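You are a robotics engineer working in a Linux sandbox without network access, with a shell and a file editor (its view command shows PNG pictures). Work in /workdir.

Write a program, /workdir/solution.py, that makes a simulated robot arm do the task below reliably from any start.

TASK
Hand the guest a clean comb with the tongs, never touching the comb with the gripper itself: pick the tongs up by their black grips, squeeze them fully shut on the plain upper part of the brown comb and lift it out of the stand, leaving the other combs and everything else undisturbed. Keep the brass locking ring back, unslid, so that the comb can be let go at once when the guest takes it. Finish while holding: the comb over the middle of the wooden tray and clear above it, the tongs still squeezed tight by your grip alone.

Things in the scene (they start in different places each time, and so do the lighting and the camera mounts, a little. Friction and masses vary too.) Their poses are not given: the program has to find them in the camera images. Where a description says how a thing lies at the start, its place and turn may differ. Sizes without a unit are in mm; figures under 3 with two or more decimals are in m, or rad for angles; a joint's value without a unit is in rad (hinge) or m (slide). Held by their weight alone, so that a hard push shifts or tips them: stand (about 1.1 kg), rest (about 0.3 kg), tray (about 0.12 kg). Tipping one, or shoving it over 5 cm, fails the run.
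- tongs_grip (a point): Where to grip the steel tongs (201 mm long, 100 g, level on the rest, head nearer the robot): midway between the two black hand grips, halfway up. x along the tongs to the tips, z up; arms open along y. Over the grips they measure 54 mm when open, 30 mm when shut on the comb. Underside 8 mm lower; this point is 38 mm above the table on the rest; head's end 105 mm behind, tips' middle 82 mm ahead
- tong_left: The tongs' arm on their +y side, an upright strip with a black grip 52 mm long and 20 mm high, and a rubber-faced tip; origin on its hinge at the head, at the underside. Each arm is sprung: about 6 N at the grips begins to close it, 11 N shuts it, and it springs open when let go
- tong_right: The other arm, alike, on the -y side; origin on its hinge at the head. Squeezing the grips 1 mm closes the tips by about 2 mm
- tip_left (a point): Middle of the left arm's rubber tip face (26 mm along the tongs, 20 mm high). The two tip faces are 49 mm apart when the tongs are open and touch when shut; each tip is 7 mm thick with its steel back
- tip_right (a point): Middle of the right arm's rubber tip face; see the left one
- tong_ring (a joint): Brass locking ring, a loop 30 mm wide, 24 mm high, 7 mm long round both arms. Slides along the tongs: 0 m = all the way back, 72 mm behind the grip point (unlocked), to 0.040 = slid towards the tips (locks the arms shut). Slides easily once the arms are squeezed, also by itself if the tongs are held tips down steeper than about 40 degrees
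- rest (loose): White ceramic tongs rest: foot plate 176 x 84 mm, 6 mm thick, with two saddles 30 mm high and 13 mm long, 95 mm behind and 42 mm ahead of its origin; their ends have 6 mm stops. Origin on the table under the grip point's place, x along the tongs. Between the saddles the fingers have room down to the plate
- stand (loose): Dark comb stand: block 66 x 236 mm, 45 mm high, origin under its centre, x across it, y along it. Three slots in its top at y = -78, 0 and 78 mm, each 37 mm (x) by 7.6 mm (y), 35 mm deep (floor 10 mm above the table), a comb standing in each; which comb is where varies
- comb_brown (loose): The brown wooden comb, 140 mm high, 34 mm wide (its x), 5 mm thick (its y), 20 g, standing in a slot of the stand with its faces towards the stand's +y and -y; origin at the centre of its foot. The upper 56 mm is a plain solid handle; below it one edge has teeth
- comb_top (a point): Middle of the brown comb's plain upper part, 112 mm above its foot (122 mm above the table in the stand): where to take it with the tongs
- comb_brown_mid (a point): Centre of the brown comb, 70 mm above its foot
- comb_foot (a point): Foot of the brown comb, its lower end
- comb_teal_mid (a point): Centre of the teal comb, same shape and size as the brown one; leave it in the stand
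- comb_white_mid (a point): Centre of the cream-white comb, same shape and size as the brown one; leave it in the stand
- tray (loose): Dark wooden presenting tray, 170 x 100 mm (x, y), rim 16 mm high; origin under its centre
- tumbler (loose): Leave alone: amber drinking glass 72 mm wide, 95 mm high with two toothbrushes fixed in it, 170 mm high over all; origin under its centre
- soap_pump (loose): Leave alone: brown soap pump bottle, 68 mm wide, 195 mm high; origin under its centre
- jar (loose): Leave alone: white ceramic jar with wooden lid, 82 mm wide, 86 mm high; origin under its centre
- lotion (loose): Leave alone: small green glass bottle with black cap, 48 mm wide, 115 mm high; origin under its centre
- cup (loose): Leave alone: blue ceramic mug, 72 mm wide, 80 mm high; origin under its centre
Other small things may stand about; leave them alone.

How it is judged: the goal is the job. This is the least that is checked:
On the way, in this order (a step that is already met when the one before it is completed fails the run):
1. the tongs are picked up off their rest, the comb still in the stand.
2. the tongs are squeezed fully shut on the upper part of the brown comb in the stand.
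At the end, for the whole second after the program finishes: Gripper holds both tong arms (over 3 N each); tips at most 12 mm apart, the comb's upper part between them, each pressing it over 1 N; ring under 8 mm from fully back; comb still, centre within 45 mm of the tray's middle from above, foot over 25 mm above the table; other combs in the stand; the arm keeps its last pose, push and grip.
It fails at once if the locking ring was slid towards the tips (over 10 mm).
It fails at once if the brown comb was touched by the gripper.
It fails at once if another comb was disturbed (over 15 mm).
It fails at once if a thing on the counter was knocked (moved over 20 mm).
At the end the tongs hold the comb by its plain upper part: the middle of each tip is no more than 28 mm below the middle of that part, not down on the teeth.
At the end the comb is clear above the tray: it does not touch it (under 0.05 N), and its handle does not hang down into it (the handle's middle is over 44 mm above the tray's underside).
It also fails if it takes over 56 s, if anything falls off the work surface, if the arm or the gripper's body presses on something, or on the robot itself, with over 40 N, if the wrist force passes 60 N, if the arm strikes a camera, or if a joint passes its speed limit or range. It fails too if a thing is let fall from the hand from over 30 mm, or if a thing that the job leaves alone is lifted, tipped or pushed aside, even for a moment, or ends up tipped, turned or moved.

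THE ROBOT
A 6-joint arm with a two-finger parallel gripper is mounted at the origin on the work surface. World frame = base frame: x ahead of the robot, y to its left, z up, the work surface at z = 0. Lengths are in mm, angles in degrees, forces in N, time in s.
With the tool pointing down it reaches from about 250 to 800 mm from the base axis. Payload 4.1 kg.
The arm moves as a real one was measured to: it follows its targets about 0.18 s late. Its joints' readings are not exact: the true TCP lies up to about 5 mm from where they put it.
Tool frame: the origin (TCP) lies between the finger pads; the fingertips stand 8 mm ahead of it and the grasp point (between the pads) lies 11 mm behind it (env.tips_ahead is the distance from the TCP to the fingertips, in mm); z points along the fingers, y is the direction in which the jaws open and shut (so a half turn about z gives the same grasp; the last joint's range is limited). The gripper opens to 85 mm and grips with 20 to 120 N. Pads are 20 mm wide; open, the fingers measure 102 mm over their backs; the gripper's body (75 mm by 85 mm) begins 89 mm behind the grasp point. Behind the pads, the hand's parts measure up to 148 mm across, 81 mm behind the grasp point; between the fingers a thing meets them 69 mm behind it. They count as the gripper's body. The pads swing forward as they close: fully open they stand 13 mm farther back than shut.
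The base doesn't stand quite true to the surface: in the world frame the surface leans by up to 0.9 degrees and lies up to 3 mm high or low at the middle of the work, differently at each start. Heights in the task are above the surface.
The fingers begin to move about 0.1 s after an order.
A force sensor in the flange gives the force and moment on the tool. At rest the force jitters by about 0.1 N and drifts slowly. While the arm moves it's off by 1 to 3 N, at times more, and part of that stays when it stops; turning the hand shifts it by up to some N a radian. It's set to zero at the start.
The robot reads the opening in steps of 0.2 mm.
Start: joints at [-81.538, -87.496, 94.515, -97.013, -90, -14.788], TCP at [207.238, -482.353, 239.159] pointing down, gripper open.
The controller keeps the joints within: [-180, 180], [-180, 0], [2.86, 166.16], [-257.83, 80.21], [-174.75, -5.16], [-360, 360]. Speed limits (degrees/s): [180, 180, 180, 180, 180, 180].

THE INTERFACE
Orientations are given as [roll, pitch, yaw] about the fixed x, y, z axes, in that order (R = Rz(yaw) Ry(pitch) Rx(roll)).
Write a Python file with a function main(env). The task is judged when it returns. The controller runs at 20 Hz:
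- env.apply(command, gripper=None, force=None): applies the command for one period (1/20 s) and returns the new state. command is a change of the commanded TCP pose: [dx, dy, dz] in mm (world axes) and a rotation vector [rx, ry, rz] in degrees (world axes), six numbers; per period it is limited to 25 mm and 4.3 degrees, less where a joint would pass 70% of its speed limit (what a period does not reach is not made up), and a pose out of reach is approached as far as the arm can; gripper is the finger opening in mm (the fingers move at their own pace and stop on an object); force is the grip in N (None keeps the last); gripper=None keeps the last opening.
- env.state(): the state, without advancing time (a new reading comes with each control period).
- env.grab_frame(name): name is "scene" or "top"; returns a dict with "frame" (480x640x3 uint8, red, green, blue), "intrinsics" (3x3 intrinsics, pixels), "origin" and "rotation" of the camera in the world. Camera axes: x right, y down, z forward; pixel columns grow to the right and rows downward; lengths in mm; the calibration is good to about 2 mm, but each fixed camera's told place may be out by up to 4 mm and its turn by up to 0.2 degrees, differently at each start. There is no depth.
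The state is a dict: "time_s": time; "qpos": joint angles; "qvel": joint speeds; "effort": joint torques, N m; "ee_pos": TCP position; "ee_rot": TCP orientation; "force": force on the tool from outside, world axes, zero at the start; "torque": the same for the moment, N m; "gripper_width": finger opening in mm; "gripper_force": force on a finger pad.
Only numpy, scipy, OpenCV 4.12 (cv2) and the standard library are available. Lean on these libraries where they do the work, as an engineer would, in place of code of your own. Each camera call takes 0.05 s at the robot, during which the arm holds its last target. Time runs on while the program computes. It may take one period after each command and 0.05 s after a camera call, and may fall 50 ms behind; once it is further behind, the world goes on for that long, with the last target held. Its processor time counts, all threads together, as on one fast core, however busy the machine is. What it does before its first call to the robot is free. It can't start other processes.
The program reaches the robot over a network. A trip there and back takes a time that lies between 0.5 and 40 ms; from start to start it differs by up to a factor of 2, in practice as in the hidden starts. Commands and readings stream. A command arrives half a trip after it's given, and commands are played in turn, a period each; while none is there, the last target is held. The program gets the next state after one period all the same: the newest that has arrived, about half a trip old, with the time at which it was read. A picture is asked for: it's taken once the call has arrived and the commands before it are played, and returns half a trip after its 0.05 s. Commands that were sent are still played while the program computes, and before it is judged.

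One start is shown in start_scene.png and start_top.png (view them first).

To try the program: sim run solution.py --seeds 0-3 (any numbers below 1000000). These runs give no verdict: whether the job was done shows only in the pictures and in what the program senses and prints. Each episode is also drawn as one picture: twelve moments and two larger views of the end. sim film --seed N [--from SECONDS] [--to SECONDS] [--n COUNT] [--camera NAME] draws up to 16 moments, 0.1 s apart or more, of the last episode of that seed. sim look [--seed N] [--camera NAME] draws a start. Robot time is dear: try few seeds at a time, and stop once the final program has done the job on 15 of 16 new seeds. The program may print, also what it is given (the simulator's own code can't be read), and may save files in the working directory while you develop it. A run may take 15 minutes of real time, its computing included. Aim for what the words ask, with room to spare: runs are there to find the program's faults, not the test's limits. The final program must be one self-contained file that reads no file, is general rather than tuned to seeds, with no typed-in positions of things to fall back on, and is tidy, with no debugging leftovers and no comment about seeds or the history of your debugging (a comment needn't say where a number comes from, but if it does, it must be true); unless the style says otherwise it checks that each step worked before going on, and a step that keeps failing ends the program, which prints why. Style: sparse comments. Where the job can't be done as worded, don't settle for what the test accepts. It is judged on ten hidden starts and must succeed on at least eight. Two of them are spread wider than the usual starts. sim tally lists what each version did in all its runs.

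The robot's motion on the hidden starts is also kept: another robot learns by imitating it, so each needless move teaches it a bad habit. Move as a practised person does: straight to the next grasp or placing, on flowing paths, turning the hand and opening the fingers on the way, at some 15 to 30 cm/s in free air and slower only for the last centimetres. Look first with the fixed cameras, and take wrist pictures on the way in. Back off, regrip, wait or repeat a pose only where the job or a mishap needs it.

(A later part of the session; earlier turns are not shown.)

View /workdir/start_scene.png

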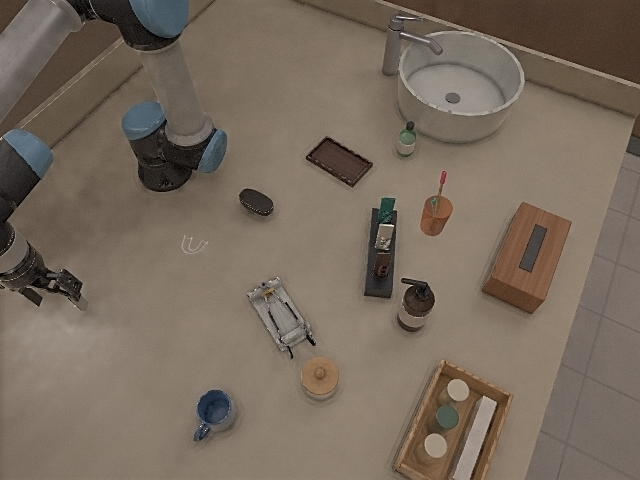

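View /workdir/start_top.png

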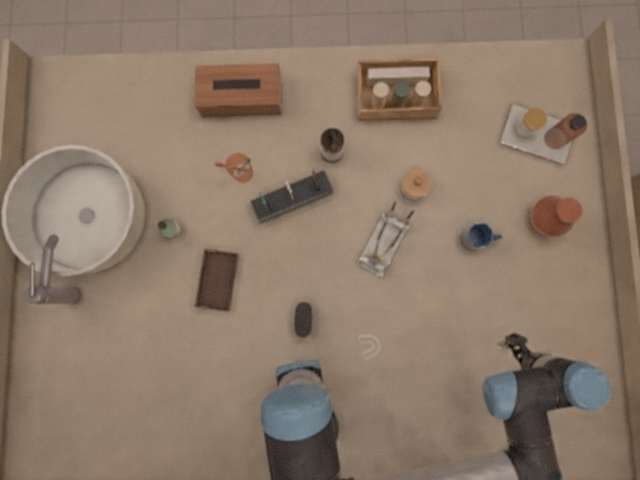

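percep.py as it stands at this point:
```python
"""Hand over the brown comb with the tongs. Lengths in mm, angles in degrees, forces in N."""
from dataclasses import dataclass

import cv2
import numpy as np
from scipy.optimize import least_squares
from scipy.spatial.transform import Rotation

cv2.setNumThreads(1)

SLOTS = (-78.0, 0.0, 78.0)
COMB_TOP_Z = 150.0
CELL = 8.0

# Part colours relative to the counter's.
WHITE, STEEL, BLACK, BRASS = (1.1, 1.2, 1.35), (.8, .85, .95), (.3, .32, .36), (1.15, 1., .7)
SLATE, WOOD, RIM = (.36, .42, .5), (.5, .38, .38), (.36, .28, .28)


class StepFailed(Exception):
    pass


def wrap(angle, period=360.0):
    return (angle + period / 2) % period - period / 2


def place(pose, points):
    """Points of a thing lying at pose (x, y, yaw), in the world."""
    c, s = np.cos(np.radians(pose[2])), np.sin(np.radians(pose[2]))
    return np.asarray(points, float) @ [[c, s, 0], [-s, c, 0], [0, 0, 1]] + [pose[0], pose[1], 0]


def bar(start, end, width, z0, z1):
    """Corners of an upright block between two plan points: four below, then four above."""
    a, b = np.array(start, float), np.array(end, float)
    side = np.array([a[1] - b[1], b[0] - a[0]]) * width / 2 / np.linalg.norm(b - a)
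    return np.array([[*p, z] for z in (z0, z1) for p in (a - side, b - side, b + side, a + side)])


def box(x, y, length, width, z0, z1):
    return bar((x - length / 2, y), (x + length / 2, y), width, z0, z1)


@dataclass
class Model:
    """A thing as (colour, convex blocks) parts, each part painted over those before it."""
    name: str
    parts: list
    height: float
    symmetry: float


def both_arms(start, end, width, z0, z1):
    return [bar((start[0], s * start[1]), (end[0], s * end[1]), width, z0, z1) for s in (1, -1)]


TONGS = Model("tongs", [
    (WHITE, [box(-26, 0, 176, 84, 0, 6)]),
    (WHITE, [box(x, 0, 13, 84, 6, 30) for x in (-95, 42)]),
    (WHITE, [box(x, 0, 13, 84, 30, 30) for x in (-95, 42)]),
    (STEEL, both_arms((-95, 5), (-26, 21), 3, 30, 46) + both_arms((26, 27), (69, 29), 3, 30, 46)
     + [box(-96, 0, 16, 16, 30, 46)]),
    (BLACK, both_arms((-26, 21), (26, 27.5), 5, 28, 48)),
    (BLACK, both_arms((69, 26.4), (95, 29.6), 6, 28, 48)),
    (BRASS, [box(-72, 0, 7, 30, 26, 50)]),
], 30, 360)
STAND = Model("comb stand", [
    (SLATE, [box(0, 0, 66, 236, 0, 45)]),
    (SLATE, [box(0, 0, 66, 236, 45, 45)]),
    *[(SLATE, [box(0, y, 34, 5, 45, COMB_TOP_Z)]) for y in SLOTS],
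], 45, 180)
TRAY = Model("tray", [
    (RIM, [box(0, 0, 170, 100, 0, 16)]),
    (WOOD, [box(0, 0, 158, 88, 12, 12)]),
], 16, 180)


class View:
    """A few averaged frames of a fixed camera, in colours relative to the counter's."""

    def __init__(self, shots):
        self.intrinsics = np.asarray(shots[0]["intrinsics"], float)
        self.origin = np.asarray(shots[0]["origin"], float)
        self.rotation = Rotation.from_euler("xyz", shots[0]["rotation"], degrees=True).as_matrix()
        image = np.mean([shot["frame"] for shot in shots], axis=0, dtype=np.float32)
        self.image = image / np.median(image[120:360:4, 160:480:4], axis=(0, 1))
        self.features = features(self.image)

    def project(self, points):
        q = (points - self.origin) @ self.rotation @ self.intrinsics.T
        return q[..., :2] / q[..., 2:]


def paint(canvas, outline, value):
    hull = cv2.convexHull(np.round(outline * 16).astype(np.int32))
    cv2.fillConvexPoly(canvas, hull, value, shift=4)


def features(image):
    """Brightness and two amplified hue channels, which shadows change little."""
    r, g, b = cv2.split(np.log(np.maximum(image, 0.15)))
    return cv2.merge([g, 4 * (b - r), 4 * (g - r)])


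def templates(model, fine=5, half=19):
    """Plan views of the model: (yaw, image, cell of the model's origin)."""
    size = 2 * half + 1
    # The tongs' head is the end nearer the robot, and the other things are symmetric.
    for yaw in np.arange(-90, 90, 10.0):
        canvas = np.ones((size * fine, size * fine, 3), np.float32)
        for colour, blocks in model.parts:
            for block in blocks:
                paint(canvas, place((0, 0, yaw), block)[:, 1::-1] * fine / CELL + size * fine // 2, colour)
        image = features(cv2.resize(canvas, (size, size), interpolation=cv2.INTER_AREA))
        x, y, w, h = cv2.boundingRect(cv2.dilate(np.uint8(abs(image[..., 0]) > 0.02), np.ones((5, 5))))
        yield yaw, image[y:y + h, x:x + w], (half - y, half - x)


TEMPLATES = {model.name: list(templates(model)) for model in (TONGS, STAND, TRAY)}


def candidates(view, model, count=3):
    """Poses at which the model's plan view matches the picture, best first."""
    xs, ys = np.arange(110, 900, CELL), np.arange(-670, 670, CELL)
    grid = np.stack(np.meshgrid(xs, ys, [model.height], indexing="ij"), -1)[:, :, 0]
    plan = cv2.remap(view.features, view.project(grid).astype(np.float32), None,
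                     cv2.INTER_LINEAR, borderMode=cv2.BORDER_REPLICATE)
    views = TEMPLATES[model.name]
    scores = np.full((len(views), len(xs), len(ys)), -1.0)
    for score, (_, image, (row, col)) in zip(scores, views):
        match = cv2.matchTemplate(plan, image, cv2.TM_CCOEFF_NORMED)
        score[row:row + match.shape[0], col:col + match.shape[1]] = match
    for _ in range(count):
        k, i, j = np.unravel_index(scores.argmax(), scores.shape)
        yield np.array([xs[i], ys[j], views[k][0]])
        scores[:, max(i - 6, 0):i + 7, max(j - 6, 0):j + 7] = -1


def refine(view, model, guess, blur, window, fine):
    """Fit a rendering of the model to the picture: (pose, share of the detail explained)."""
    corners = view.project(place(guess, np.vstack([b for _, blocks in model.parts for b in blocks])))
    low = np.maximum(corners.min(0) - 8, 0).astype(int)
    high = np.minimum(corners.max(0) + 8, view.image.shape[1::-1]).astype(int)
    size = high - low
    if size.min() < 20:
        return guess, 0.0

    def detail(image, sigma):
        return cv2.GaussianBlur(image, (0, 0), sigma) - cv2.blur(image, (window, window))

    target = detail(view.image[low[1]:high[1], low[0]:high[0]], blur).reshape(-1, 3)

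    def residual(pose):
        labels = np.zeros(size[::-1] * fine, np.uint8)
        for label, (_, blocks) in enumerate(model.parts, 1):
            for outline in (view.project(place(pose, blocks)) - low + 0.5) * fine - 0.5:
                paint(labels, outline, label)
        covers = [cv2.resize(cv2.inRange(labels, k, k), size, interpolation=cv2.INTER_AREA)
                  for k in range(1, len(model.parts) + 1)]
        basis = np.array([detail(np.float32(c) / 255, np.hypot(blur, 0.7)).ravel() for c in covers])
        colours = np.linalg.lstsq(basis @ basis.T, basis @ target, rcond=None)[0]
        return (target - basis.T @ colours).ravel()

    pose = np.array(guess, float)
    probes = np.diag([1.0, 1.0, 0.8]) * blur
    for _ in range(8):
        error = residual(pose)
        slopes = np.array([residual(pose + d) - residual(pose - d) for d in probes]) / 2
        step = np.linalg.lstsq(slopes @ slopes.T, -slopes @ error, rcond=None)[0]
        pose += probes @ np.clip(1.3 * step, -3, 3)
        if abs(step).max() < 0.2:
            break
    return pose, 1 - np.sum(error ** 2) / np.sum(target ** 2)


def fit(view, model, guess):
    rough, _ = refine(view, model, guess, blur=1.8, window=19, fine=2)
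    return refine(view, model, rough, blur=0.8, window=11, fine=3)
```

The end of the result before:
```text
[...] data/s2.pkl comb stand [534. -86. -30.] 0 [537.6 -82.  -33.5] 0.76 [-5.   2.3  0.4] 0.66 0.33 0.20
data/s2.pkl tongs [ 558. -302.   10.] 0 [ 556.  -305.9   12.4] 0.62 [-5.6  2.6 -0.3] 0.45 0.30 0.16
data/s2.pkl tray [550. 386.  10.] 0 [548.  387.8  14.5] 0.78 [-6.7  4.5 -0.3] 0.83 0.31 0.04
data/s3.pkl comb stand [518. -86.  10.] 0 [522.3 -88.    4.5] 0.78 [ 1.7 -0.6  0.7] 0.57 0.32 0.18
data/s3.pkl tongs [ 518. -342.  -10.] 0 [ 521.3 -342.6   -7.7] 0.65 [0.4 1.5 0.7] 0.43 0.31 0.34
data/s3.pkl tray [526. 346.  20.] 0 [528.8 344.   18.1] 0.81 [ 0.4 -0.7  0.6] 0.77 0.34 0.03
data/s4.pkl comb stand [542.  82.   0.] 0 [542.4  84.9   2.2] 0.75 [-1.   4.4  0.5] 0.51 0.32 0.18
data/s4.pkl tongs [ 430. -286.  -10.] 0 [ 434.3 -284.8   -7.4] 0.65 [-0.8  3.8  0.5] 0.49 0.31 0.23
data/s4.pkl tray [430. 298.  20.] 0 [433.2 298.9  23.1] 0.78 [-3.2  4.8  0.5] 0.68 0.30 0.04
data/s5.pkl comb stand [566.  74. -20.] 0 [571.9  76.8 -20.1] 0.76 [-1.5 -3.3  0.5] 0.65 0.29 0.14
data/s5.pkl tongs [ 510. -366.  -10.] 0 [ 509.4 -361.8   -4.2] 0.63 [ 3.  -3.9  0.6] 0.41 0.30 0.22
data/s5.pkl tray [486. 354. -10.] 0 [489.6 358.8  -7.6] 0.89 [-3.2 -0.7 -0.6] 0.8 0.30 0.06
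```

```bash
cd /workdir; cat > motion.py <<'E'


def locate(top, scene, model):
    """Pose of a thing, averaged over both cameras where they agree."""
    for guess in candidates(top, model):
        pose, quality = fit(top, model, guess)
        if quality < 0.35:
            continue
        other, other_quality = fit(scene, model, pose)
        if other_quality > 0.25 and np.linalg.norm(other[:2] - pose[:2]) < 20 and abs(other[2] - pose[2]) < 3:
            return 0.55 * pose + 0.45 * other
        if quality > 0.45:
            return pose
    raise StepFailed(f"cannot find the {model.name}")


def brown_slot(views, stand):
    """The slot whose comb is neither the greenest nor the brightest, and is reddish."""
    colours = np.zeros((len(SLOTS), 3))
    for view in views:
        pose, _ = refine(view, STAND, stand, blur=1.5, window=15, fine=2)
        for colour, y in zip(colours, SLOTS):
            face = [(x, y, z) for x in np.linspace(-11, 11, 7) for z in np.linspace(100, 142, 7)]
            pixels = view.project(place(pose, face)).astype(np.float32)
            colour += np.median(cv2.remap(view.image, pixels[None], None, cv2.INTER_LINEAR)[0], axis=0)
    redness = np.log(colours[:, 0] / colours[:, 1])
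    teal, white = redness.argmin(), colours.sum(axis=1).argmax()
    brown = redness.argmax()
    if len({teal, white, brown}) < 3:
        raise StepFailed("cannot tell the combs apart")
    return SLOTS[brown]


def look(env):
    shots = [[env.grab_frame(name) for _ in range(2)] for name in ("top", "scene")]
    return [View(frames) for frames in shots]


def survey(env):
    views = look(env)
    tongs, stand, tray = (locate(*views, model) for model in (TONGS, STAND, TRAY))
    return tongs, stand, brown_slot(views, stand), tray


class Arm:
    """Keeps the hand pointing down; a pose is (x, y, z, yaw)."""

    def __init__(self, env):
        self.env = env
        self.state = env.state()
        self.pose = np.append(self.state["ee_pos"], self.state["ee_rot"][2])

    def step(self, pose, opening=None, force=None):
        d = pose - self.pose
        self.state = self.env.apply([d[0], d[1], d[2], 0, 0, d[3]], gripper=opening, force=force)
        self.pose = np.array(pose)

    def hold(self, periods=1, opening=None, force=None):
        for _ in range(periods):
            self.step(self.pose, opening, force)

    def follow(self, waypoints, radii, slow_start=0.0, slow_end=0.0, opening=None, force_limit=15.0):
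        """Sweep through the waypoints, giving up if the hand meets something."""
        rest_force = np.array(self.state["force"])
        for pose in trajectory([self.pose, *waypoints], radii, slow_start, slow_end):
            self.step(pose, opening)
            if np.linalg.norm(self.state["force"] - rest_force) > force_limit:
                raise StepFailed("the hand met an obstacle")

    def close(self, opening, force):
        """Move the fingers and wait until they stop; returns the opening reached."""
        widths = []
        while len(widths) < 40 and (len(widths) < 6 or np.ptp(widths[-3:]) > 0.3):
            self.hold(1, opening, force)
            widths.append(self.state["gripper_width"])
        return widths[-1]


def trajectory(waypoints, radii, slow_start, slow_end):
    """One pose per period along a polyline with rounded corners, slow over its given ends."""
    points = np.array(waypoints) * METRIC
    t = np.linspace(0, 1, 20)[:, None]
    path = [points[:1]]
    for before, corner, after, radius in zip(points, points[1:], points[2:], radii):
        a, b = (corner + (p - corner) * min(radius / max(np.linalg.norm((p - corner)[:3]), 1e-6), share)
                for p, share in ((path[-1][-1], 0.98), (after, 0.9)))
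        path.append((1 - t) ** 2 * a + 2 * t * (1 - t) * corner + t ** 2 * b)
    path = np.vstack([*path, points[-1:]])
    lengths = np.append(0, np.cumsum(np.linalg.norm(np.diff(path, axis=0), axis=1)))
    s, ds = np.linspace(0, lengths[-1], int(lengths[-1] / 2) + 5, retstep=True)
    path = make_interp_spline(lengths, path, k=1)(s)
    bend = np.linalg.norm(np.gradient(np.gradient(path, ds, axis=0), ds, axis=0), axis=1)
    limit = np.minimum(FREE_SPEED, np.sqrt(ACCELERATION / (bend + 1e-9)))
    limit[(s < slow_start) | (s > s[-1] - slow_end)] = NEAR_SPEED
    limit[[0, -1]] = 0
    speed = np.sqrt(np.min(limit ** 2 + 2 * ACCELERATION * abs(s[:, None] - s), axis=1))
    times = np.append(0, np.cumsum(2 * ds / (speed[1:] + speed[:-1])))
    ticks = np.linspace(0, times[-1], int(times[-1] / PERIOD) + 2)[1:]
    return make_interp_spline(times, path, k=1)(ticks) / METRIC


def pick_tongs(arm, tongs):
    yaw = arm.pose[3] + wrap(tongs[2] - arm.pose[3], 180)
    grasp = np.array([tongs[0], tongs[1], GRIP_Z - GRIP_ABOVE_TCP, yaw])
    arm.follow([grasp + UP * 95, grasp], [60], slow_end=15, opening=82)
    arm.hold(1)
    arm.close(CARRY_OPENING, 40)
    return yaw - tongs[2]


def main(env):
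    tongs, stand, slot, tray = survey(env)
    print(np.round(tongs,1), np.round(stand,1), slot, np.round(tray,1))
    arm = Arm(env)
    flip = pick_tongs(arm, tongs)
    x, y, _ = place(stand, [-TIP_REACH, slot, 0])
    pinch = np.array([x, y, HANDLE_Z - TIP_ABOVE_TCP, stand[2] + flip])
    clear = COMB_TOP_Z + 35
    arm.follow([at_height(arm.pose, clear), at_height(pinch, clear), pinch], [45, 35], slow_start=10, slow_end=25)
    arm.hold(8)
    arm.close(0, 50)
    arm.hold(8)
    x, y, _ = place((tray[0], tray[1], stand[2]), [-TIP_REACH, 0, 0])
    offer = np.array([x, y, 180, pinch[3]])
    arm.follow([at_height(arm.pose, 285), at_height(offer, 285), offer], [40, 60], slow_start=40)
    arm.hold(8)


def at_height(pose, z):
    return np.array([pose[0], pose[1], z, pose[3]])
E
python3 - <<'E'
s=open('percep.py').read()
s=s.replace("from scipy.optimize import least_squares","from scipy.interpolate import make_interp_spline")
s=s.replace("CELL = 8.0\n","""CELL = 8.0
PERIOD = 0.05
FREE_SPEED, NEAR_SPEED, ACCELERATION = 270.0, 70.0, 700.0
METRIC = np.array([1, 1, 1, 3.5])
UP = np.array([0, 0, 1.0, 0])
GRIP_Z, GRIP_ABOVE_TCP, TIP_ABOVE_TCP, TIP_REACH, HANDLE_Z = 38.0, 12.0, 10.0, 82.0, 122.0
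CARRY_OPENING = 49.0
""")
open('percep.py','w').write(s)
E
cat > devtail.py <<'E'

_main=main
def main(env):
    import pickle,hashlib
    log=[];shots=[]
    class W:
        tips_ahead=env.tips_ahead
        def state(s): return env.state()
        def grab_frame(s,n):
            f=env.grab_frame(n); shots.append((n,f)); return f
        def apply(s,c,gripper=None,force=None):
            st=env.apply(c,gripper=gripper,force=force); log.append((list(c),gripper,st)); return st
    try: _main(W())
    finally:
        end={n:env.grab_frame(n) for n in('top','scene')}
        name='/workdir/runs/%s.pkl'%hashlib.md5(np.array(shots[0][1]['origin']).tobytes()).hexdigest()[:6]
        pickle.dump((log,shots,end),open(name,'wb')); print(name)
E
mkdir -p runs; cat percep.py motion.py devtail.py > dev.py; sim run dev.py --seeds 0-1
```

```text
seed 0: ran (12.7 s, 0.59 s of it while the program computed)
  peaks (forces smoothed over 0.04 s; joint_speed as a share of its limit): {'wrist_N': 9.61, 'joint_speed': 0.21}
  printed:
    [ 408.4 -347.9  -33.2] [605.8 -76.  -37.9] 0.0 [570.2 248.6 -12.2]
    /workdir/runs/0d6802.pkl
seed 1: ran (12.91 s, 0.48 s of it while the program computed)
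  peaks (forces smoothed over 0.04 s; joint_speed as a share of its limit): {'wrist_N': 8.81, 'joint_speed': 0.2}
  printed:
    [ 547.2 -303.   -25.1] [501.4  94.3  26.5] -78.0 [564.8 285.5 -13. ]
    /workdir/runs/278c72.pkl
seed 0 drawn, picture: /workdir/pics/film_8_0.png
seed 1 drawn, picture: /workdir/pics/film_8_1.png
2 run
```

View /workdir/pics/film_8_0.png

```bash
cd /workdir; cat > lg.py <<'E'
import pickle,sys,numpy as np
from scipy.spatial.transform import Rotation as R
np.set_printoptions(precision=2,suppress=True,linewidth=200,floatmode='fixed')
log,_,_=pickle.load(open(f'runs/{sys.argv[1]}.pkl','rb'))
a,b,k=map(float,sys.argv[2:5])
for c,g,s in log[::int(k)]:
    if a<=s['time_s']<=b:
        M=R.from_euler('z',-s['ee_rot'][2],degrees=True)
        print('%.2f'%s['time_s'],s['ee_pos'].round(1),'%.1f'%s['ee_rot'][2],'v%.0f'%(20*np.linalg.norm(c[:3])),g,'w%.1f f%.1f'%(s['gripper_width'],s['gripper_force']),M.apply(s['force']),M.apply(s['torque']))
E
python3 lg.py 0d6802 0 20 2; echo; python3 lg.py 278c72 3 11 2
```

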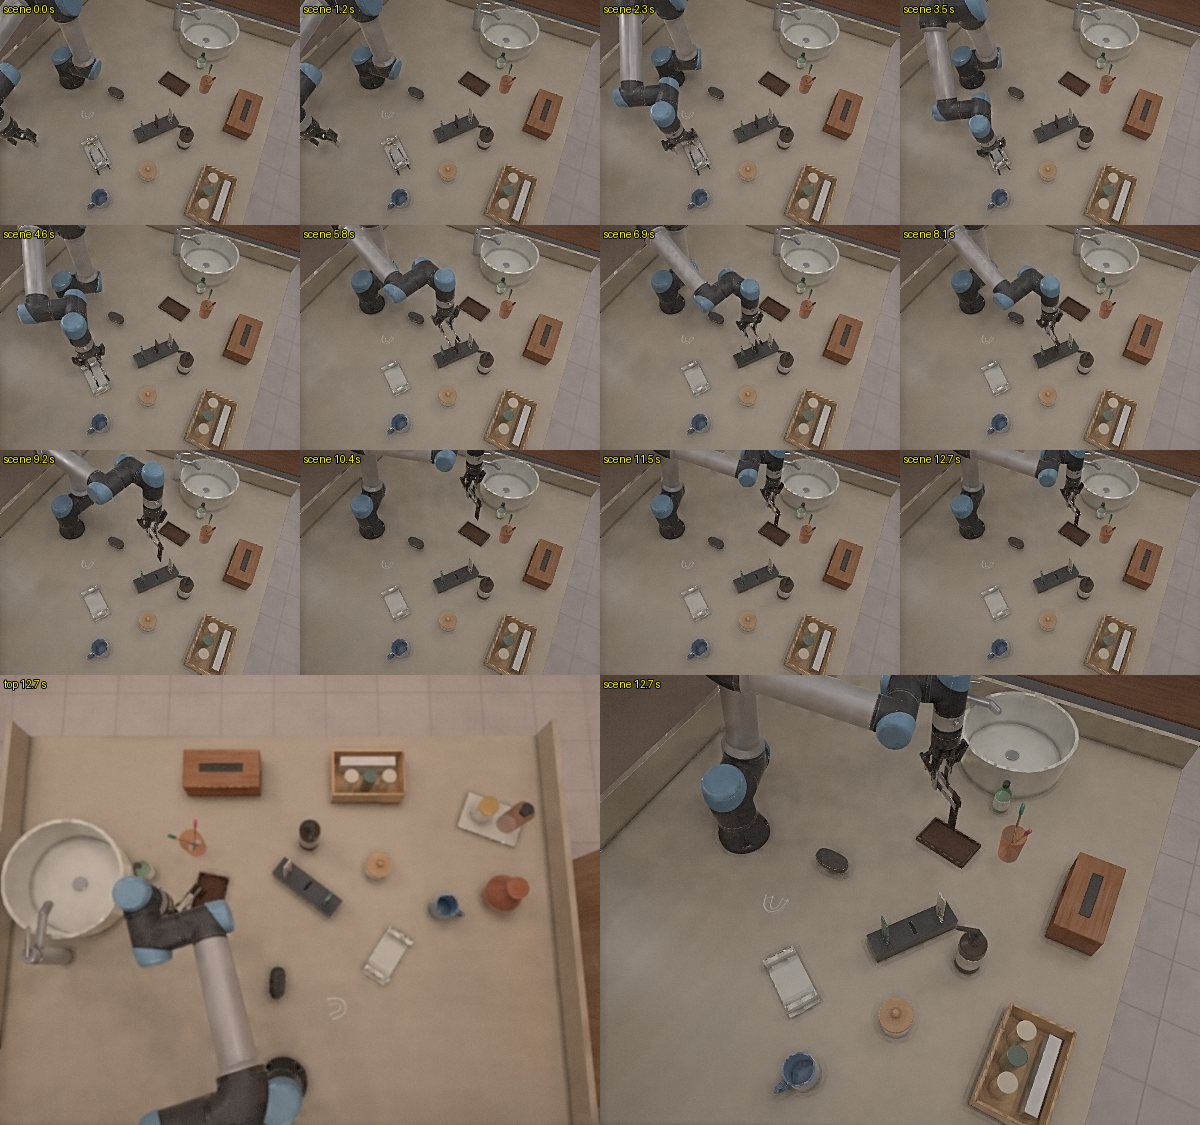

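```text
0.97 [ 207.20 -482.40  239.20] -66.8 v24 82 w85.5 f0.0 [ 0.22 -0.16  0.12] [-0.01 -0.01  0.00]
1.07 [ 207.50 -482.20  239.00] -66.7 v79 82 w83.9 f0.0 [-0.27 -0.16  0.12] [-0.03 -0.01 -0.00]
1.17 [ 209.20 -481.10  238.00] -66.4 v144 82 w82.0 f0.0 [ 0.09 -0.70 -0.10] [-0.09 -0.02  0.01]
1.27 [ 214.30 -477.70  235.00] -65.6 v208 82 w82.0 f0.0 [-0.36 -1.47  0.44] [-0.11 -0.02 -0.00]
1.37 [ 223.80 -471.60  229.50] -64.0 v247 82 w82.0 f0.0 [-2.42 -0.98 -0.44] [-0.14  0.01  0.00]
1.47 [ 237.70 -462.50  221.40] -61.7 v247 82 w82.0 f0.0 [-0.51 -1.54 -0.09] [-0.10  0.01  0.01]
1.57 [ 254.40 -451.50  211.60] -58.9 v247 82 w82.0 f0.0 [-1.71 -2.61  0.13] [-0.09  0.05  0.02]
1.67 [ 272.30 -439.60  201.10] -55.9 v247 82 w82.0 f0.0 [-0.55 -1.82  0.20] [-0.08  0.09  0.01]
1.77 [ 290.60 -427.50  190.40] -52.9 v247 82 w82.0 f0.0 [-3.78 -1.54 -1.10] [-0.09  0.07  0.02]
1.87 [ 309.00 -415.20  179.60] -49.8 v247 82 w82.0 f0.0 [-1.81 -2.29  0.05] [-0.09  0.09  0.01]
1.97 [ 327.40 -402.90  168.80] -46.7 v247 82 w82.0 f0.0 [-1.19 -2.83 -0.27] [-0.09  0.10  0.01]
2.07 [ 345.90 -390.60  157.90] -43.7 v227 82 w82.0 f0.0 [-2.48 -3.87 -0.67] [-0.11  0.12  0.02]
2.17 [ 363.60 -378.80  146.70] -40.7 v213 82 w82.0 f0.0 [-4.39 -3.82 -0.36] [-0.07  0.11  0.02]
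2.27 [ 379.20 -368.30  133.60] -38.1 v216 82 w82.0 f0.0 [-4.86 -3.06  1.39] [-0.08  0.14  0.04]
2.37 [ 391.60 -360.00  118.20] -36.1 v213 82 w82.0 f0.0 [-5.16 -3.94 -0.17] [-0.07  0.13  0.04]
2.47 [ 400.40 -354.10  100.00] -34.6 v194 82 w82.0 f0.0 [-4.85 -2.99  0.65] [-0.06  0.13  0.03]
2.57 [ 405.40 -350.60   80.20] -33.7 v124 82 w82.0 f0.0 [-4.33 -3.69  0.75] [-0.06  0.13  0.03]
2.67 [ 407.40 -349.00   61.80] -33.4 v70 82 w82.0 f0.0 [-5.09 -3.63 -0.69] [-0.10  0.16  0.04]
2.77 [ 408.10 -348.30   48.10] -33.2 v69 82 w82.0 f0.0 [-4.94 -2.09 -1.25] [-0.13  0.17  0.04]
2.87 [ 408.30 -348.00   38.40] -33.2 v26 82 w82.0 f0.0 [-4.73 -4.56  0.24] [-0.14  0.16  0.05]
2.97 [ 408.40 -347.90   31.60] -33.2 v0 49.0 w82.0 f0.0 [-4.91 -3.32  0.61] [-0.11  0.15  0.04]
3.07 [ 408.40 -347.90   28.00] -33.2 v0 49.0 w80.6 f0.0 [-4.68 -3.34 -0.23] [-0.11  0.14  0.04]
3.17 [ 408.40 -347.90   26.70] -33.2 v0 49.0 w66.2 f0.0 [-4.88 -3.95 -0.68] [-0.12  0.14  0.04]
3.27 [ 408.50 -348.00   26.30] -33.2 v0 49.0 w51.2 f6.5 [-4.71 -2.88 12.19] [0.12 0.21 0.03]
3.37 [ 408.80 -348.40   26.70] -33.2 v0 49.0 w49.2 f6.9 [-5.68 -3.81  9.43] [0.02 0.32 0.02]
3.47 [ 408.80 -348.40   26.70] -33.2 v26 None w49.2 f7.0 [-6.26 -3.46  9.44] [0.04 0.40 0.02]
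3.57 [ 408.70 -348.30   26.90] -33.2 v68 None w49.1 f6.2 [-4.19 -4.38  2.25] [-0.16 -0.02  0.04]
3.67 [ 408.30 -347.80   28.50] -33.2 v91 None w49.1 f6.2 [-5.06 -4.11 -2.06] [-0.13  0.18  0.04]
3.77 [ 408.30 -347.80   33.60] -33.2 v160 None w49.1 f6.2 [-4.70 -4.17 -1.87] [-0.14  0.16  0.03]
3.87 [ 408.30 -347.80   42.40] -33.2 v229 None w49.1 f6.2 [-4.73 -3.53 -2.82] [-0.13  0.17  0.04]
3.97 [ 408.40 -347.90   56.80] -33.2 v268 None w49.1 f6.2 [-5.29 -4.15 -3.15] [-0.13  0.18  0.04]
4.07 [ 408.60 -348.10   77.20] -33.2 v267 None w49.1 f6.2 [-4.63 -4.39 -0.41] [-0.14  0.17  0.04]
4.17 [ 408.80 -348.40  101.50] -33.2 v214 None w49.1 f6.2 [-4.25 -5.62 -1.81] [-0.12  0.17  0.05]
4.27 [ 409.00 -348.30  126.40] -33.2 v159 None w49.1 f6.2 [-3.96 -4.97 -0.68] [-0.19  0.15  0.03]
4.37 [ 409.90 -346.20  148.00] -33.2 v150 None w49.1 f6.2 [-5.98 -4.88 -1.65] [-0.21  0.18  0.04]
4.47 [ 412.10 -340.30  164.30] -33.3 v188 None w49.1 f6.2 [-5.33 -3.91 -1.72] [-0.23  0.15  0.04]
4.57 [ 416.20 -330.10  175.30] -33.5 v255 None w49.1 f6.2 [-4.26 -4.40 -1.46] [-0.26  0.15  0.04]
4.67 [ 422.70 -314.50  181.30] -33.7 v268 None w49.1 f6.2 [-3.88 -6.15 -1.69] [-0.26  0.16  0.03]
4.77 [ 431.20 -293.90  183.70] -34.0 v268 None w49.1 f6.2 [-4.86 -6.98 -0.55] [-0.19  0.14  0.03]
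4.87 [ 440.90 -270.60  184.50] -34.3 v268 None w49.1 f6.2 [-3.80 -4.86 -0.72] [-0.18  0.16  0.04]
4.97 [ 450.90 -246.40  184.80] -34.7 v268 None w49.1 f6.2 [-4.11 -4.17 -0.28] [-0.15  0.17  0.04]
5.07 [ 461.10 -221.90  184.90] -35.0 v268 None w49.1 f6.2 [-3.64 -4.99 -3.05] [-0.15  0.15  0.03]
5.17 [ 471.20 -197.20  184.90] -35.4 v268 None w49.1 f6.2 [-3.92 -6.96 -2.69] [-0.14  0.16  0.02]
5.27 [ 481.40 -172.60  184.90] -35.8 v268 None w49.1 f6.2 [-2.48 -5.04 -1.14] [-0.12  0.14  0.03]
5.37 [ 491.60 -147.90  185.00] -36.1 v268 None w49.1 f6.2 [-4.74 -4.43 -0.68] [-0.13  0.15  0.03]
5.47 [ 501.70 -123.20  184.90] -36.5 v263 None w49.1 f6.2 [-5.05 -4.81 -0.97] [-0.11  0.17  0.03]
5.57 [511.90 -98.50 185.00] -36.8 v198 None w49.1 f6.2 [-4.29 -5.35 -0.07] [-0.10  0.14  0.02]
5.67 [521.40 -75.30 184.90] -37.2 v143 None w49.1 f6.2 [-3.23 -2.46  0.23] [-0.03  0.15  0.02]
5.77 [529.10 -56.10 183.30] -37.4 v135 None w49.1 f6.2 [-3.34 -3.48 -0.37] [-0.01  0.20  0.03]
5.87 [534.80 -42.00 178.20] -37.6 v168 None w49.1 f6.2 [-3.28 -3.84  0.04] [-0.01  0.17  0.02]
5.97 [538.40 -32.90 168.60] -37.8 v126 None w49.1 f6.2 [-3.26 -2.55  1.43] [-0.01  0.17  0.02]
6.07 [540.20 -28.30 155.40] -37.8 v71 None w49.1 f6.2 [-4.77 -2.49 -0.37] [-0.04  0.16  0.03]
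6.17 [540.70 -26.50 143.50] -37.9 v69 None w49.1 f6.2 [-4.47 -4.03 -0.35] [-0.09  0.14  0.03]
6.27 [541.00 -25.90 134.40] -37.9 v69 None w49.1 f6.2 [-4.60 -4.64 -1.05] [-0.08  0.15  0.03]
6.37 [541.00 -25.70 126.70] -37.9 v43 None w49.1 f6.2 [-4.13 -4.01 -0.84] [-0.09  0.13  0.03]
6.47 [541.00 -25.60 119.80] -37.9 v0 None w49.1 f6.2 [-4.67 -4.27 -0.78] [-0.10  0.15  0.04]
6.57 [541.00 -25.60 115.10] -37.9 v0 None w49.1 f6.2 [-4.31 -4.50 -1.39] [-0.10  0.14  0.03]
6.67 [541.00 -25.60 113.00] -37.9 v0 None w49.1 f6.2 [-4.02 -3.33 -0.91] [-0.09  0.15  0.02]
6.77 [541.00 -25.60 112.30] -37.9 v0 None w49.1 f6.2 [-4.36 -3.52 -0.90] [-0.09  0.16  0.03]
6.87 [541.00 -25.60 112.00] -37.9 v0 0 w49.1 f6.2 [-4.68 -3.38 -0.87] [-0.10  0.15  0.03]
6.97 [541.00 -25.60 112.00] -37.9 v0 0 w47.7 f6.1 [-4.66 -3.69 -0.72] [-0.11  0.15  0.04]
7.07 [541.00 -25.60 111.90] -37.9 v0 0 w33.3 f11.3 [-4.57 -3.41 -0.82] [-0.10  0.15  0.04]
7.17 [541.10 -25.60 112.00] -37.9 v0 0 w29.0 f52.3 [-4.80 -3.23  0.17] [-0.08  0.14  0.04]
7.27 [541.10 -25.60 112.00] -37.9 v0 None w29.0 f52.3 [-5.06 -3.47 -0.11] [-0.07  0.14  0.04]
7.37 [541.10 -25.60 112.00] -37.9 v0 None w29.0 f52.3 [-4.96 -3.21 -0.15] [-0.07  0.15  0.04]
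7.47 [541.10 -25.60 112.00] -37.9 v0 None w29.0 f52.3 [-4.60 -3.46  0.03] [-0.08  0.14  0.03]
7.57 [541.10 -25.60 112.00] -37.9 v0 None w29.0 f52.3 [-4.70 -3.32  0.12] [-0.08  0.14  0.03]
7.67 [541.10 -25.60 112.00] -37.9 v26 None w29.0 f52.3 [-4.75 -3.20 -0.34] [-0.07  0.14  0.03]
7.77 [541.00 -25.60 112.20] -37.9 v67 None w29.0 f52.2 [-4.55 -3.19 -0.96] [-0.09  0.12  0.03]
7.87 [540.90 -25.60 114.40] -37.9 v69 None w29.0 f52.2 [-4.13 -3.18 -1.35] [-0.09  0.17  0.02]
7.97 [540.90 -25.60 119.20] -37.9 v69 None w29.0 f52.2 [-4.37 -3.75 -1.79] [-0.11  0.16  0.03]
8.07 [541.00 -25.60 125.40] -37.9 v69 None w29.0 f52.2 [-4.93 -3.13 -1.83] [-0.10  0.16  0.04]
8.17 [541.00 -25.60 132.00] -37.9 v69 None w29.0 f52.2 [-4.83 -4.12 -1.66] [-0.11  0.16  0.04]
8.27 [541.00 -25.60 138.80] -37.9 v73 None w29.0 f52.2 [-4.22 -3.39 -1.93] [-0.11  0.17  0.04]
8.37 [541.00 -25.60 145.80] -37.9 v137 None w29.0 f52.2 [-3.77 -4.68 -2.29] [-0.12  0.15  0.02]
8.47 [541.00 -25.60 154.20] -37.9 v205 None w29.0 f52.2 [-4.50 -4.20 -2.53] [-0.11  0.15  0.03]
8.57 [541.00 -25.60 167.00] -37.9 v264 None w29.0 f52.2 [-3.38 -3.44 -3.60] [-0.11  0.16  0.03]
8.67 [541.30 -25.70 185.50] -37.9 v260 None w29.0 f52.2 [-3.56 -4.44 -3.84] [-0.11  0.18  0.05]
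8.77 [541.60 -25.80 208.80] -37.9 v195 None w29.0 f52.2 [-2.59 -2.43 -2.36] [-0.11  0.14  0.02]
8.87 [541.80 -25.60 232.60] -37.9 v146 None w29.0 f52.2 [-4.73 -4.29 -2.73] [-0.14  0.12  0.03]
8.97 [541.40 -23.20 252.60] -37.9 v143 None w29.0 f52.2 [-3.34 -5.82  0.22] [-0.17  0.10  0.03]
9.07 [540.60 -17.20 267.40] -37.9 v188 None w29.0 f52.2 [-3.72 -5.52 -0.70] [-0.20  0.08  0.03]
9.17 [539.30  -6.40 277.10] -37.9 v255 None w29.0 f52.2 [-2.84 -4.41 -1.19] [-0.21  0.06  0.03]
9.27 [537.50  10.40 282.00] -37.9 v266 None w29.0 f52.2 [-2.45 -3.90 -0.84] [-0.19  0.08  0.02]
9.37 [535.20  32.50 283.90] -37.9 v266 None w29.0 f52.2 [-3.73 -4.10 -1.33] [-0.14  0.10  0.03]
9.47 [532.60  57.40 284.60] -37.9 v266 None w29.0 f52.2 [-2.75 -4.61 -1.01] [-0.13  0.11  0.02]
9.57 [529.80  83.30 284.80] -37.9 v266 None w29.0 f52.2 [-2.92 -3.97 -1.09] [-0.11  0.16  0.02]
9.67 [526.90 109.50 284.90] -37.9 v266 None w29.0 f52.2 [-2.82 -4.54  0.10] [-0.13  0.15  0.02]
9.77 [524.10 135.80 284.80] -37.9 v266 None w29.0 f52.2 [-4.73 -3.61 -1.17] [-0.11  0.16  0.03]
9.87 [521.20 162.20 284.90] -37.9 v266 None w29.0 f52.2 [-4.27 -4.54 -1.85] [-0.12  0.16  0.02]
9.97 [518.30 188.60 284.90] -37.9 v242 None w29.0 f52.2 [-6.27 -4.77 -2.89] [-0.13  0.15  0.02]
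10.07 [515.40 214.70 284.90] -37.9 v204 None w29.0 f52.2 [-4.46 -2.58 -2.57] [-0.06  0.18  0.02]
10.17 [512.70 238.70 284.10] -37.9 v176 None w29.0 f52.2 [-5.83 -2.74 -1.62] [-0.04  0.21  0.03]
10.27 [510.40 259.20 280.40] -37.9 v170 None w29.0 f52.2 [-5.03 -4.57 -1.47] [-0.06  0.21  0.01]
10.37 [508.40 275.50 272.50] -37.9 v196 None w29.0 f52.2 [-3.70 -4.26 -1.43] [-0.05  0.23  0.03]
10.47 [507.20 287.30 260.10] -37.9 v231 None w29.0 f52.2 [-4.21 -1.91 -0.46] [-0.02  0.22  0.02]
10.57 [506.50 294.30 242.90] -37.9 v187 None w29.0 f52.2 [-3.86 -3.85 -0.19] [-0.03  0.21  0.03]
10.67 [506.10 297.40 222.80] -37.9 v119 None w29.0 f52.2 [-2.78 -3.37  0.49] [-0.05  0.19  0.03]
10.77 [505.80 298.50 204.60] -37.9 v43 None w29.0 f52.2 [-4.69 -4.76 -1.01] [-0.08  0.18  0.01]
10.87 [505.50 298.80 191.50] -37.9 v0 None w29.0 f52.2 [-4.55 -4.68 -1.85] [-0.09  0.18  0.03]
10.97 [505.40 298.90 184.30] -37.9 v0 None w29.0 f52.2 [-4.09 -3.10 -1.96] [-0.09  0.16  0.03]
11.07 [505.40 298.90 181.40] -37.9 v0 None w29.0 f52.2 [-4.04 -3.36 -1.65] [-0.10  0.17  0.03]
11.17 [505.40 298.90 180.40] -37.9 v0 None w29.0 f52.2 [-4.72 -4.03 -1.41] [-0.10  0.16  0.02]

3.07 [ 545.20 -304.40   70.30] -25.4 v84 82 w82.0 f0.0 [ 0.03  4.97 -0.18] [ 0.06 -0.06  0.09]
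3.17 [ 546.50 -303.50   54.40] -25.2 v69 82 w82.0 f0.0 [ 0.53  5.31 -0.01] [ 0.04 -0.03  0.08]
3.27 [ 546.90 -303.20   43.10] -25.1 v42 82 w82.0 f0.0 [ 0.59  5.58 -0.52] [ 0.05 -0.02  0.09]
3.37 [ 547.10 -303.10   35.00] -25.1 v0 None w82.0 f0.0 [-0.07  5.10 -0.30] [ 0.03 -0.03  0.08]
3.47 [ 547.10 -303.00   29.60] -25.1 v0 49.0 w82.0 f0.0 [0.71 5.41 0.35] [ 0.02 -0.03  0.08]
3.57 [ 547.10 -303.00   27.20] -25.1 v0 49.0 w74.9 f0.0 [ 0.68  5.58 -0.83] [ 0.03 -0.02  0.10]
3.67 [ 547.10 -303.00   26.40] -25.1 v0 49.0 w59.9 f0.8 [0.41 5.91 0.85] [-0.21  0.01  0.09]
3.77 [ 547.60 -303.40   26.80] -25.1 v0 49.0 w49.2 f7.1 [-0.12  6.32  7.48] [0.18 0.12 0.07]
3.87 [ 547.60 -303.40   26.80] -25.1 v0 49.0 w49.2 f7.3 [-0.29  6.43  8.18] [0.18 0.16 0.07]
3.97 [ 547.60 -303.30   26.90] -25.1 v43 None w49.2 f7.3 [0.06 6.39 8.16] [0.19 0.14 0.08]
4.07 [ 547.30 -303.10   27.20] -25.1 v70 None w49.1 f6.3 [ 0.43  6.40 -1.73] [0.04 0.03 0.10]
4.17 [ 547.00 -302.90   30.20] -25.1 v124 None w49.1 f6.3 [ 0.25  5.46 -1.90] [0.02 0.01 0.09]
4.27 [ 547.00 -302.90   36.60] -25.1 v193 None w49.1 f6.3 [ 1.29  5.36 -1.85] [ 0.04 -0.01  0.09]
4.37 [ 547.00 -302.90   47.50] -25.1 v259 None w49.1 f6.3 [ 1.48  5.23 -0.62] [ 0.03 -0.01  0.07]
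4.47 [ 547.20 -303.00   64.30] -25.1 v267 None w49.1 f6.3 [ 0.60  5.63 -2.56] [ 0.04 -0.00  0.08]
4.57 [ 547.40 -303.20   86.60] -25.1 v236 None w49.1 f6.3 [ 1.85  5.73 -1.33] [ 0.04 -0.01  0.10]
4.67 [ 547.60 -303.40  111.40] -25.1 v176 None w49.1 f6.3 [ 1.99  4.91 -2.27] [ 0.03 -0.00  0.09]
4.77 [ 547.50 -302.90  134.80] -25.0 v143 None w49.1 f6.3 [ 1.54  4.90 -0.68] [-0.00 -0.04  0.09]
4.87 [ 546.50 -299.70  153.80] -24.4 v154 None w49.1 f6.3 [ 1.38  5.44 -0.74] [-0.03 -0.05  0.09]
4.97 [ 544.50 -292.90  167.90] -23.2 v198 None w49.1 f6.3 [ 1.63  3.17 -0.42] [-0.03 -0.05  0.08]
5.07 [ 541.10 -281.50  177.30] -21.2 v229 None w49.1 f6.3 [ 0.98  3.98 -0.40] [-0.05 -0.07  0.09]
5.17 [ 536.40 -265.00  182.20] -18.3 v229 None w49.1 f6.3 [ 1.50  4.65 -0.09] [-0.02 -0.06  0.10]
5.27 [ 530.70 -245.10  184.10] -14.8 v229 None w49.1 f6.3 [ 2.20  6.19 -2.33] [ 0.01 -0.04  0.10]
5.37 [ 524.60 -223.80  184.80] -11.1 v229 None w49.1 f6.3 [ 1.59  5.68 -1.14] [ 0.03 -0.02  0.10]
5.47 [ 518.40 -202.00  185.10] -7.2 v229 None w49.1 f6.3 [ 1.92  6.56 -0.96] [ 0.03 -0.03  0.11]
5.57 [ 512.00 -180.00  185.10] -3.3 v229 None w49.1 f6.3 [5.54 7.98 0.25] [ 0.04 -0.01  0.13]
5.67 [ 505.70 -158.00  185.10] 0.6 v229 None w49.1 f6.3 [ 3.44  6.28 -1.41] [ 0.04 -0.00  0.13]
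5.77 [ 499.30 -136.00  185.10] 4.5 v229 None w49.1 f6.3 [ 3.25  8.21 -1.47] [ 0.05 -0.03  0.13]
5.87 [ 493.00 -114.00  185.10] 8.4 v229 None w49.1 f6.3 [ 4.23  7.72 -0.93] [ 0.05 -0.01  0.14]
5.97 [486.60 -92.00 185.10] 12.3 v212 None w49.1 f6.3 [ 2.11  7.94 -1.72] [ 0.05 -0.03  0.14]
6.07 [480.30 -70.10 185.10] 16.2 v155 None w49.1 f6.3 [5.13 6.93 0.96] [ 0.09 -0.03  0.14]
6.17 [474.40 -50.10 184.40] 19.7 v127 None w49.1 f6.3 [ 5.32  8.20 -0.51] [ 0.13 -0.04  0.15]
6.27 [469.80 -34.20 181.20] 22.5 v139 None w49.1 f6.3 [5.21 9.34 0.65] [ 0.15 -0.04  0.15]
6.37 [466.50 -23.10 174.10] 24.5 v159 None w49.1 f6.3 [ 5.19  9.54 -1.18] [ 0.15 -0.05  0.16]
6.47 [464.50 -16.60 162.70] 25.7 v90 None w49.1 f6.3 [ 5.93  8.99 -1.10] [ 0.11 -0.06  0.17]
6.57 [463.50 -13.80 149.80] 26.2 v69 None w49.1 f6.3 [ 5.86  9.92 -0.83] [ 0.09 -0.06  0.18]
6.67 [463.10 -12.70 139.30] 26.4 v69 None w49.1 f6.3 [5.13 8.77 0.12] [ 0.06 -0.06  0.18]
6.77 [462.90 -12.30 131.00] 26.5 v68 None w49.1 f6.3 [ 5.52  8.49 -0.11] [ 0.04 -0.06  0.17]
6.87 [462.90 -12.20 123.60] 26.5 v26 None w49.1 f6.3 [ 6.88  9.20 -0.82] [ 0.05 -0.05  0.18]
6.97 [462.80 -12.10 117.50] 26.5 v0 None w49.1 f6.3 [ 5.78  9.41 -0.03] [ 0.04 -0.06  0.17]
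7.07 [462.80 -12.10 114.00] 26.5 v0 None w49.1 f6.3 [ 6.00  8.21 -0.89] [ 0.05 -0.05  0.16]
7.17 [462.80 -12.10 112.60] 26.5 v0 None w49.1 f6.3 [ 5.58  8.96 -0.75] [ 0.04 -0.06  0.18]
7.27 [462.80 -12.10 112.20] 26.5 v0 None w49.1 f6.3 [ 5.57  8.55 -0.49] [ 0.05 -0.04  0.17]
7.37 [462.80 -12.10 112.00] 26.5 v0 0 w49.1 f6.3 [ 5.33  8.81 -0.23] [ 0.05 -0.04  0.16]
7.47 [462.80 -12.10 112.00] 26.5 v0 0 w42.0 f8.5 [ 5.57  8.52 -0.18] [ 0.03 -0.05  0.15]
7.57 [462.90 -12.30 112.00] 26.5 v0 0 w29.6 f51.4 [4.68 5.27 0.34] [-1.24  0.05 -0.12]
7.67 [463.00 -12.30 112.10] 26.5 v0 0 w29.6 f49.6 [5.64 7.14 0.00] [-0.44 -0.11  0.04]
7.77 [463.00 -12.30 112.10] 26.5 v0 None w29.6 f49.6 [5.81 7.30 0.14] [-0.50 -0.11  0.03]
7.87 [463.00 -12.30 112.10] 26.5 v0 None w29.6 f49.6 [5.80 7.21 0.34] [-0.49 -0.10  0.04]
7.97 [463.00 -12.30 112.10] 26.5 v0 None w29.6 f49.6 [5.98 7.06 0.16] [-0.48 -0.11  0.04]
8.07 [463.00 -12.30 112.10] 26.5 v0 None w29.6 f49.6 [5.97 7.32 0.08] [-0.49 -0.11  0.04]
8.17 [463.00 -12.30 112.10] 26.5 v43 None w29.6 f49.6 [ 5.89  7.21 -0.01] [-0.49 -0.10  0.03]
8.27 [462.90 -12.30 112.90] 26.5 v69 None w29.6 f49.6 [ 5.60  7.38 -1.82] [-0.53 -0.08  0.03]
8.37 [462.80 -12.30 116.20] 26.5 v69 None w29.6 f49.5 [ 5.14  7.46 -1.29] [-0.51  0.01  0.02]
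8.47 [462.90 -12.30 121.80] 26.5 v69 None w29.6 f49.5 [ 5.88  7.57 -2.32] [-0.43 -0.00  0.05]
8.57 [462.90 -12.30 128.20] 26.5 v69 None w29.6 f49.5 [ 5.69  7.94 -2.28] [-0.38 -0.01  0.06]
8.67 [462.90 -12.30 134.90] 26.5 v69 None w29.6 f49.5 [ 5.38  8.45 -2.15] [-0.33 -0.01  0.08]
8.77 [462.90 -12.30 141.80] 26.5 v105 None w29.6 f49.5 [ 6.43  7.82 -1.89] [-0.29  0.00  0.11]
8.87 [462.90 -12.20 149.10] 26.5 v173 None w29.6 f49.6 [ 5.05  8.96 -1.78] [ 0.11 -0.04  0.19]
8.97 [462.80 -12.10 159.20] 26.5 v242 None w29.6 f49.6 [ 5.25  8.54 -2.75] [ 0.06 -0.01  0.17]
9.07 [462.90 -12.20 174.50] 26.5 v267 None w29.6 f49.6 [ 5.92  8.68 -2.69] [ 0.05 -0.01  0.17]
9.17 [463.20 -12.30 195.50] 26.5 v230 None w29.6 f49.6 [ 5.66  8.98 -2.34] [ 0.04 -0.01  0.17]
9.27 [463.60 -12.30 219.70] 26.5 v164 None w29.6 f49.6 [ 5.99  9.38 -2.01] [0.03 0.01 0.17]
9.37 [463.70 -11.40 242.30] 26.5 v140 None w29.6 f49.6 [ 4.95  7.47 -0.83] [0.00 0.02 0.18]
9.47 [464.00  -7.40 260.10] 26.5 v161 None w29.6 f49.6 [ 5.40  9.06 -1.28] [-0.03  0.04  0.15]
9.57 [464.80   0.80 272.60] 26.5 v225 None w29.6 f49.6 [5.71 8.35 0.00] [-0.05  0.04  0.16]
9.67 [466.20  14.20 280.00] 26.5 v267 None w29.6 f49.6 [ 5.56  7.01 -0.85] [-0.07  0.06  0.16]
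9.77 [468.40  33.60 283.20] 26.5 v267 None w29.6 f49.6 [5.20 7.96 0.43] [-0.03  0.04  0.17]
9.87 [471.10  57.30 284.40] 26.5 v267 None w29.6 f49.6 [ 6.31  7.75 -0.45] [0.03 0.00 0.16]
9.97 [474.00  82.70 284.80] 26.5 v267 None w29.6 f49.6 [ 4.92  8.89 -2.60] [ 0.03 -0.01  0.16]
10.07 [476.90 108.80 284.90] 26.5 v267 None w29.6 f49.6 [ 6.76  7.89 -1.24] [ 0.04 -0.03  0.16]
10.17 [479.80 135.20 285.00] 26.5 v247 None w29.6 f49.6 [5.67 9.29 0.56] [ 0.05 -0.02  0.16]
10.27 [482.70 161.40 285.00] 26.5 v208 None w29.6 f49.6 [6.47 6.99 0.64] [ 0.09 -0.06  0.16]
10.37 [485.30 186.00 284.30] 26.5 v177 None w29.6 f49.6 [6.04 8.12 0.14] [ 0.11 -0.07  0.17]
10.47 [487.50 207.10 280.90] 26.5 v172 None w29.6 f49.6 [ 6.17  8.58 -0.40] [ 0.13 -0.07  0.18]
10.57 [489.20 224.00 273.40] 26.5 v194 None w29.6 f49.6 [ 6.08  9.26 -1.50] [ 0.14 -0.08  0.17]
10.67 [490.50 236.30 261.30] 26.5 v229 None w29.6 f49.6 [ 5.43  9.57 -0.00] [ 0.15 -0.09  0.17]
10.77 [491.30 243.80 244.50] 26.5 v188 None w29.6 f49.6 [ 5.45 10.48 -0.74] [ 0.14 -0.09  0.17]
10.87 [491.70 247.10 224.50] 26.5 v119 None w29.6 f49.6 [ 4.61 10.05 -0.55] [ 0.09 -0.06  0.17]
10.97 [491.60 248.30 206.00] 26.5 v44 None w29.6 f49.6 [6.22 9.39 0.29] [ 0.08 -0.06  0.18]
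```

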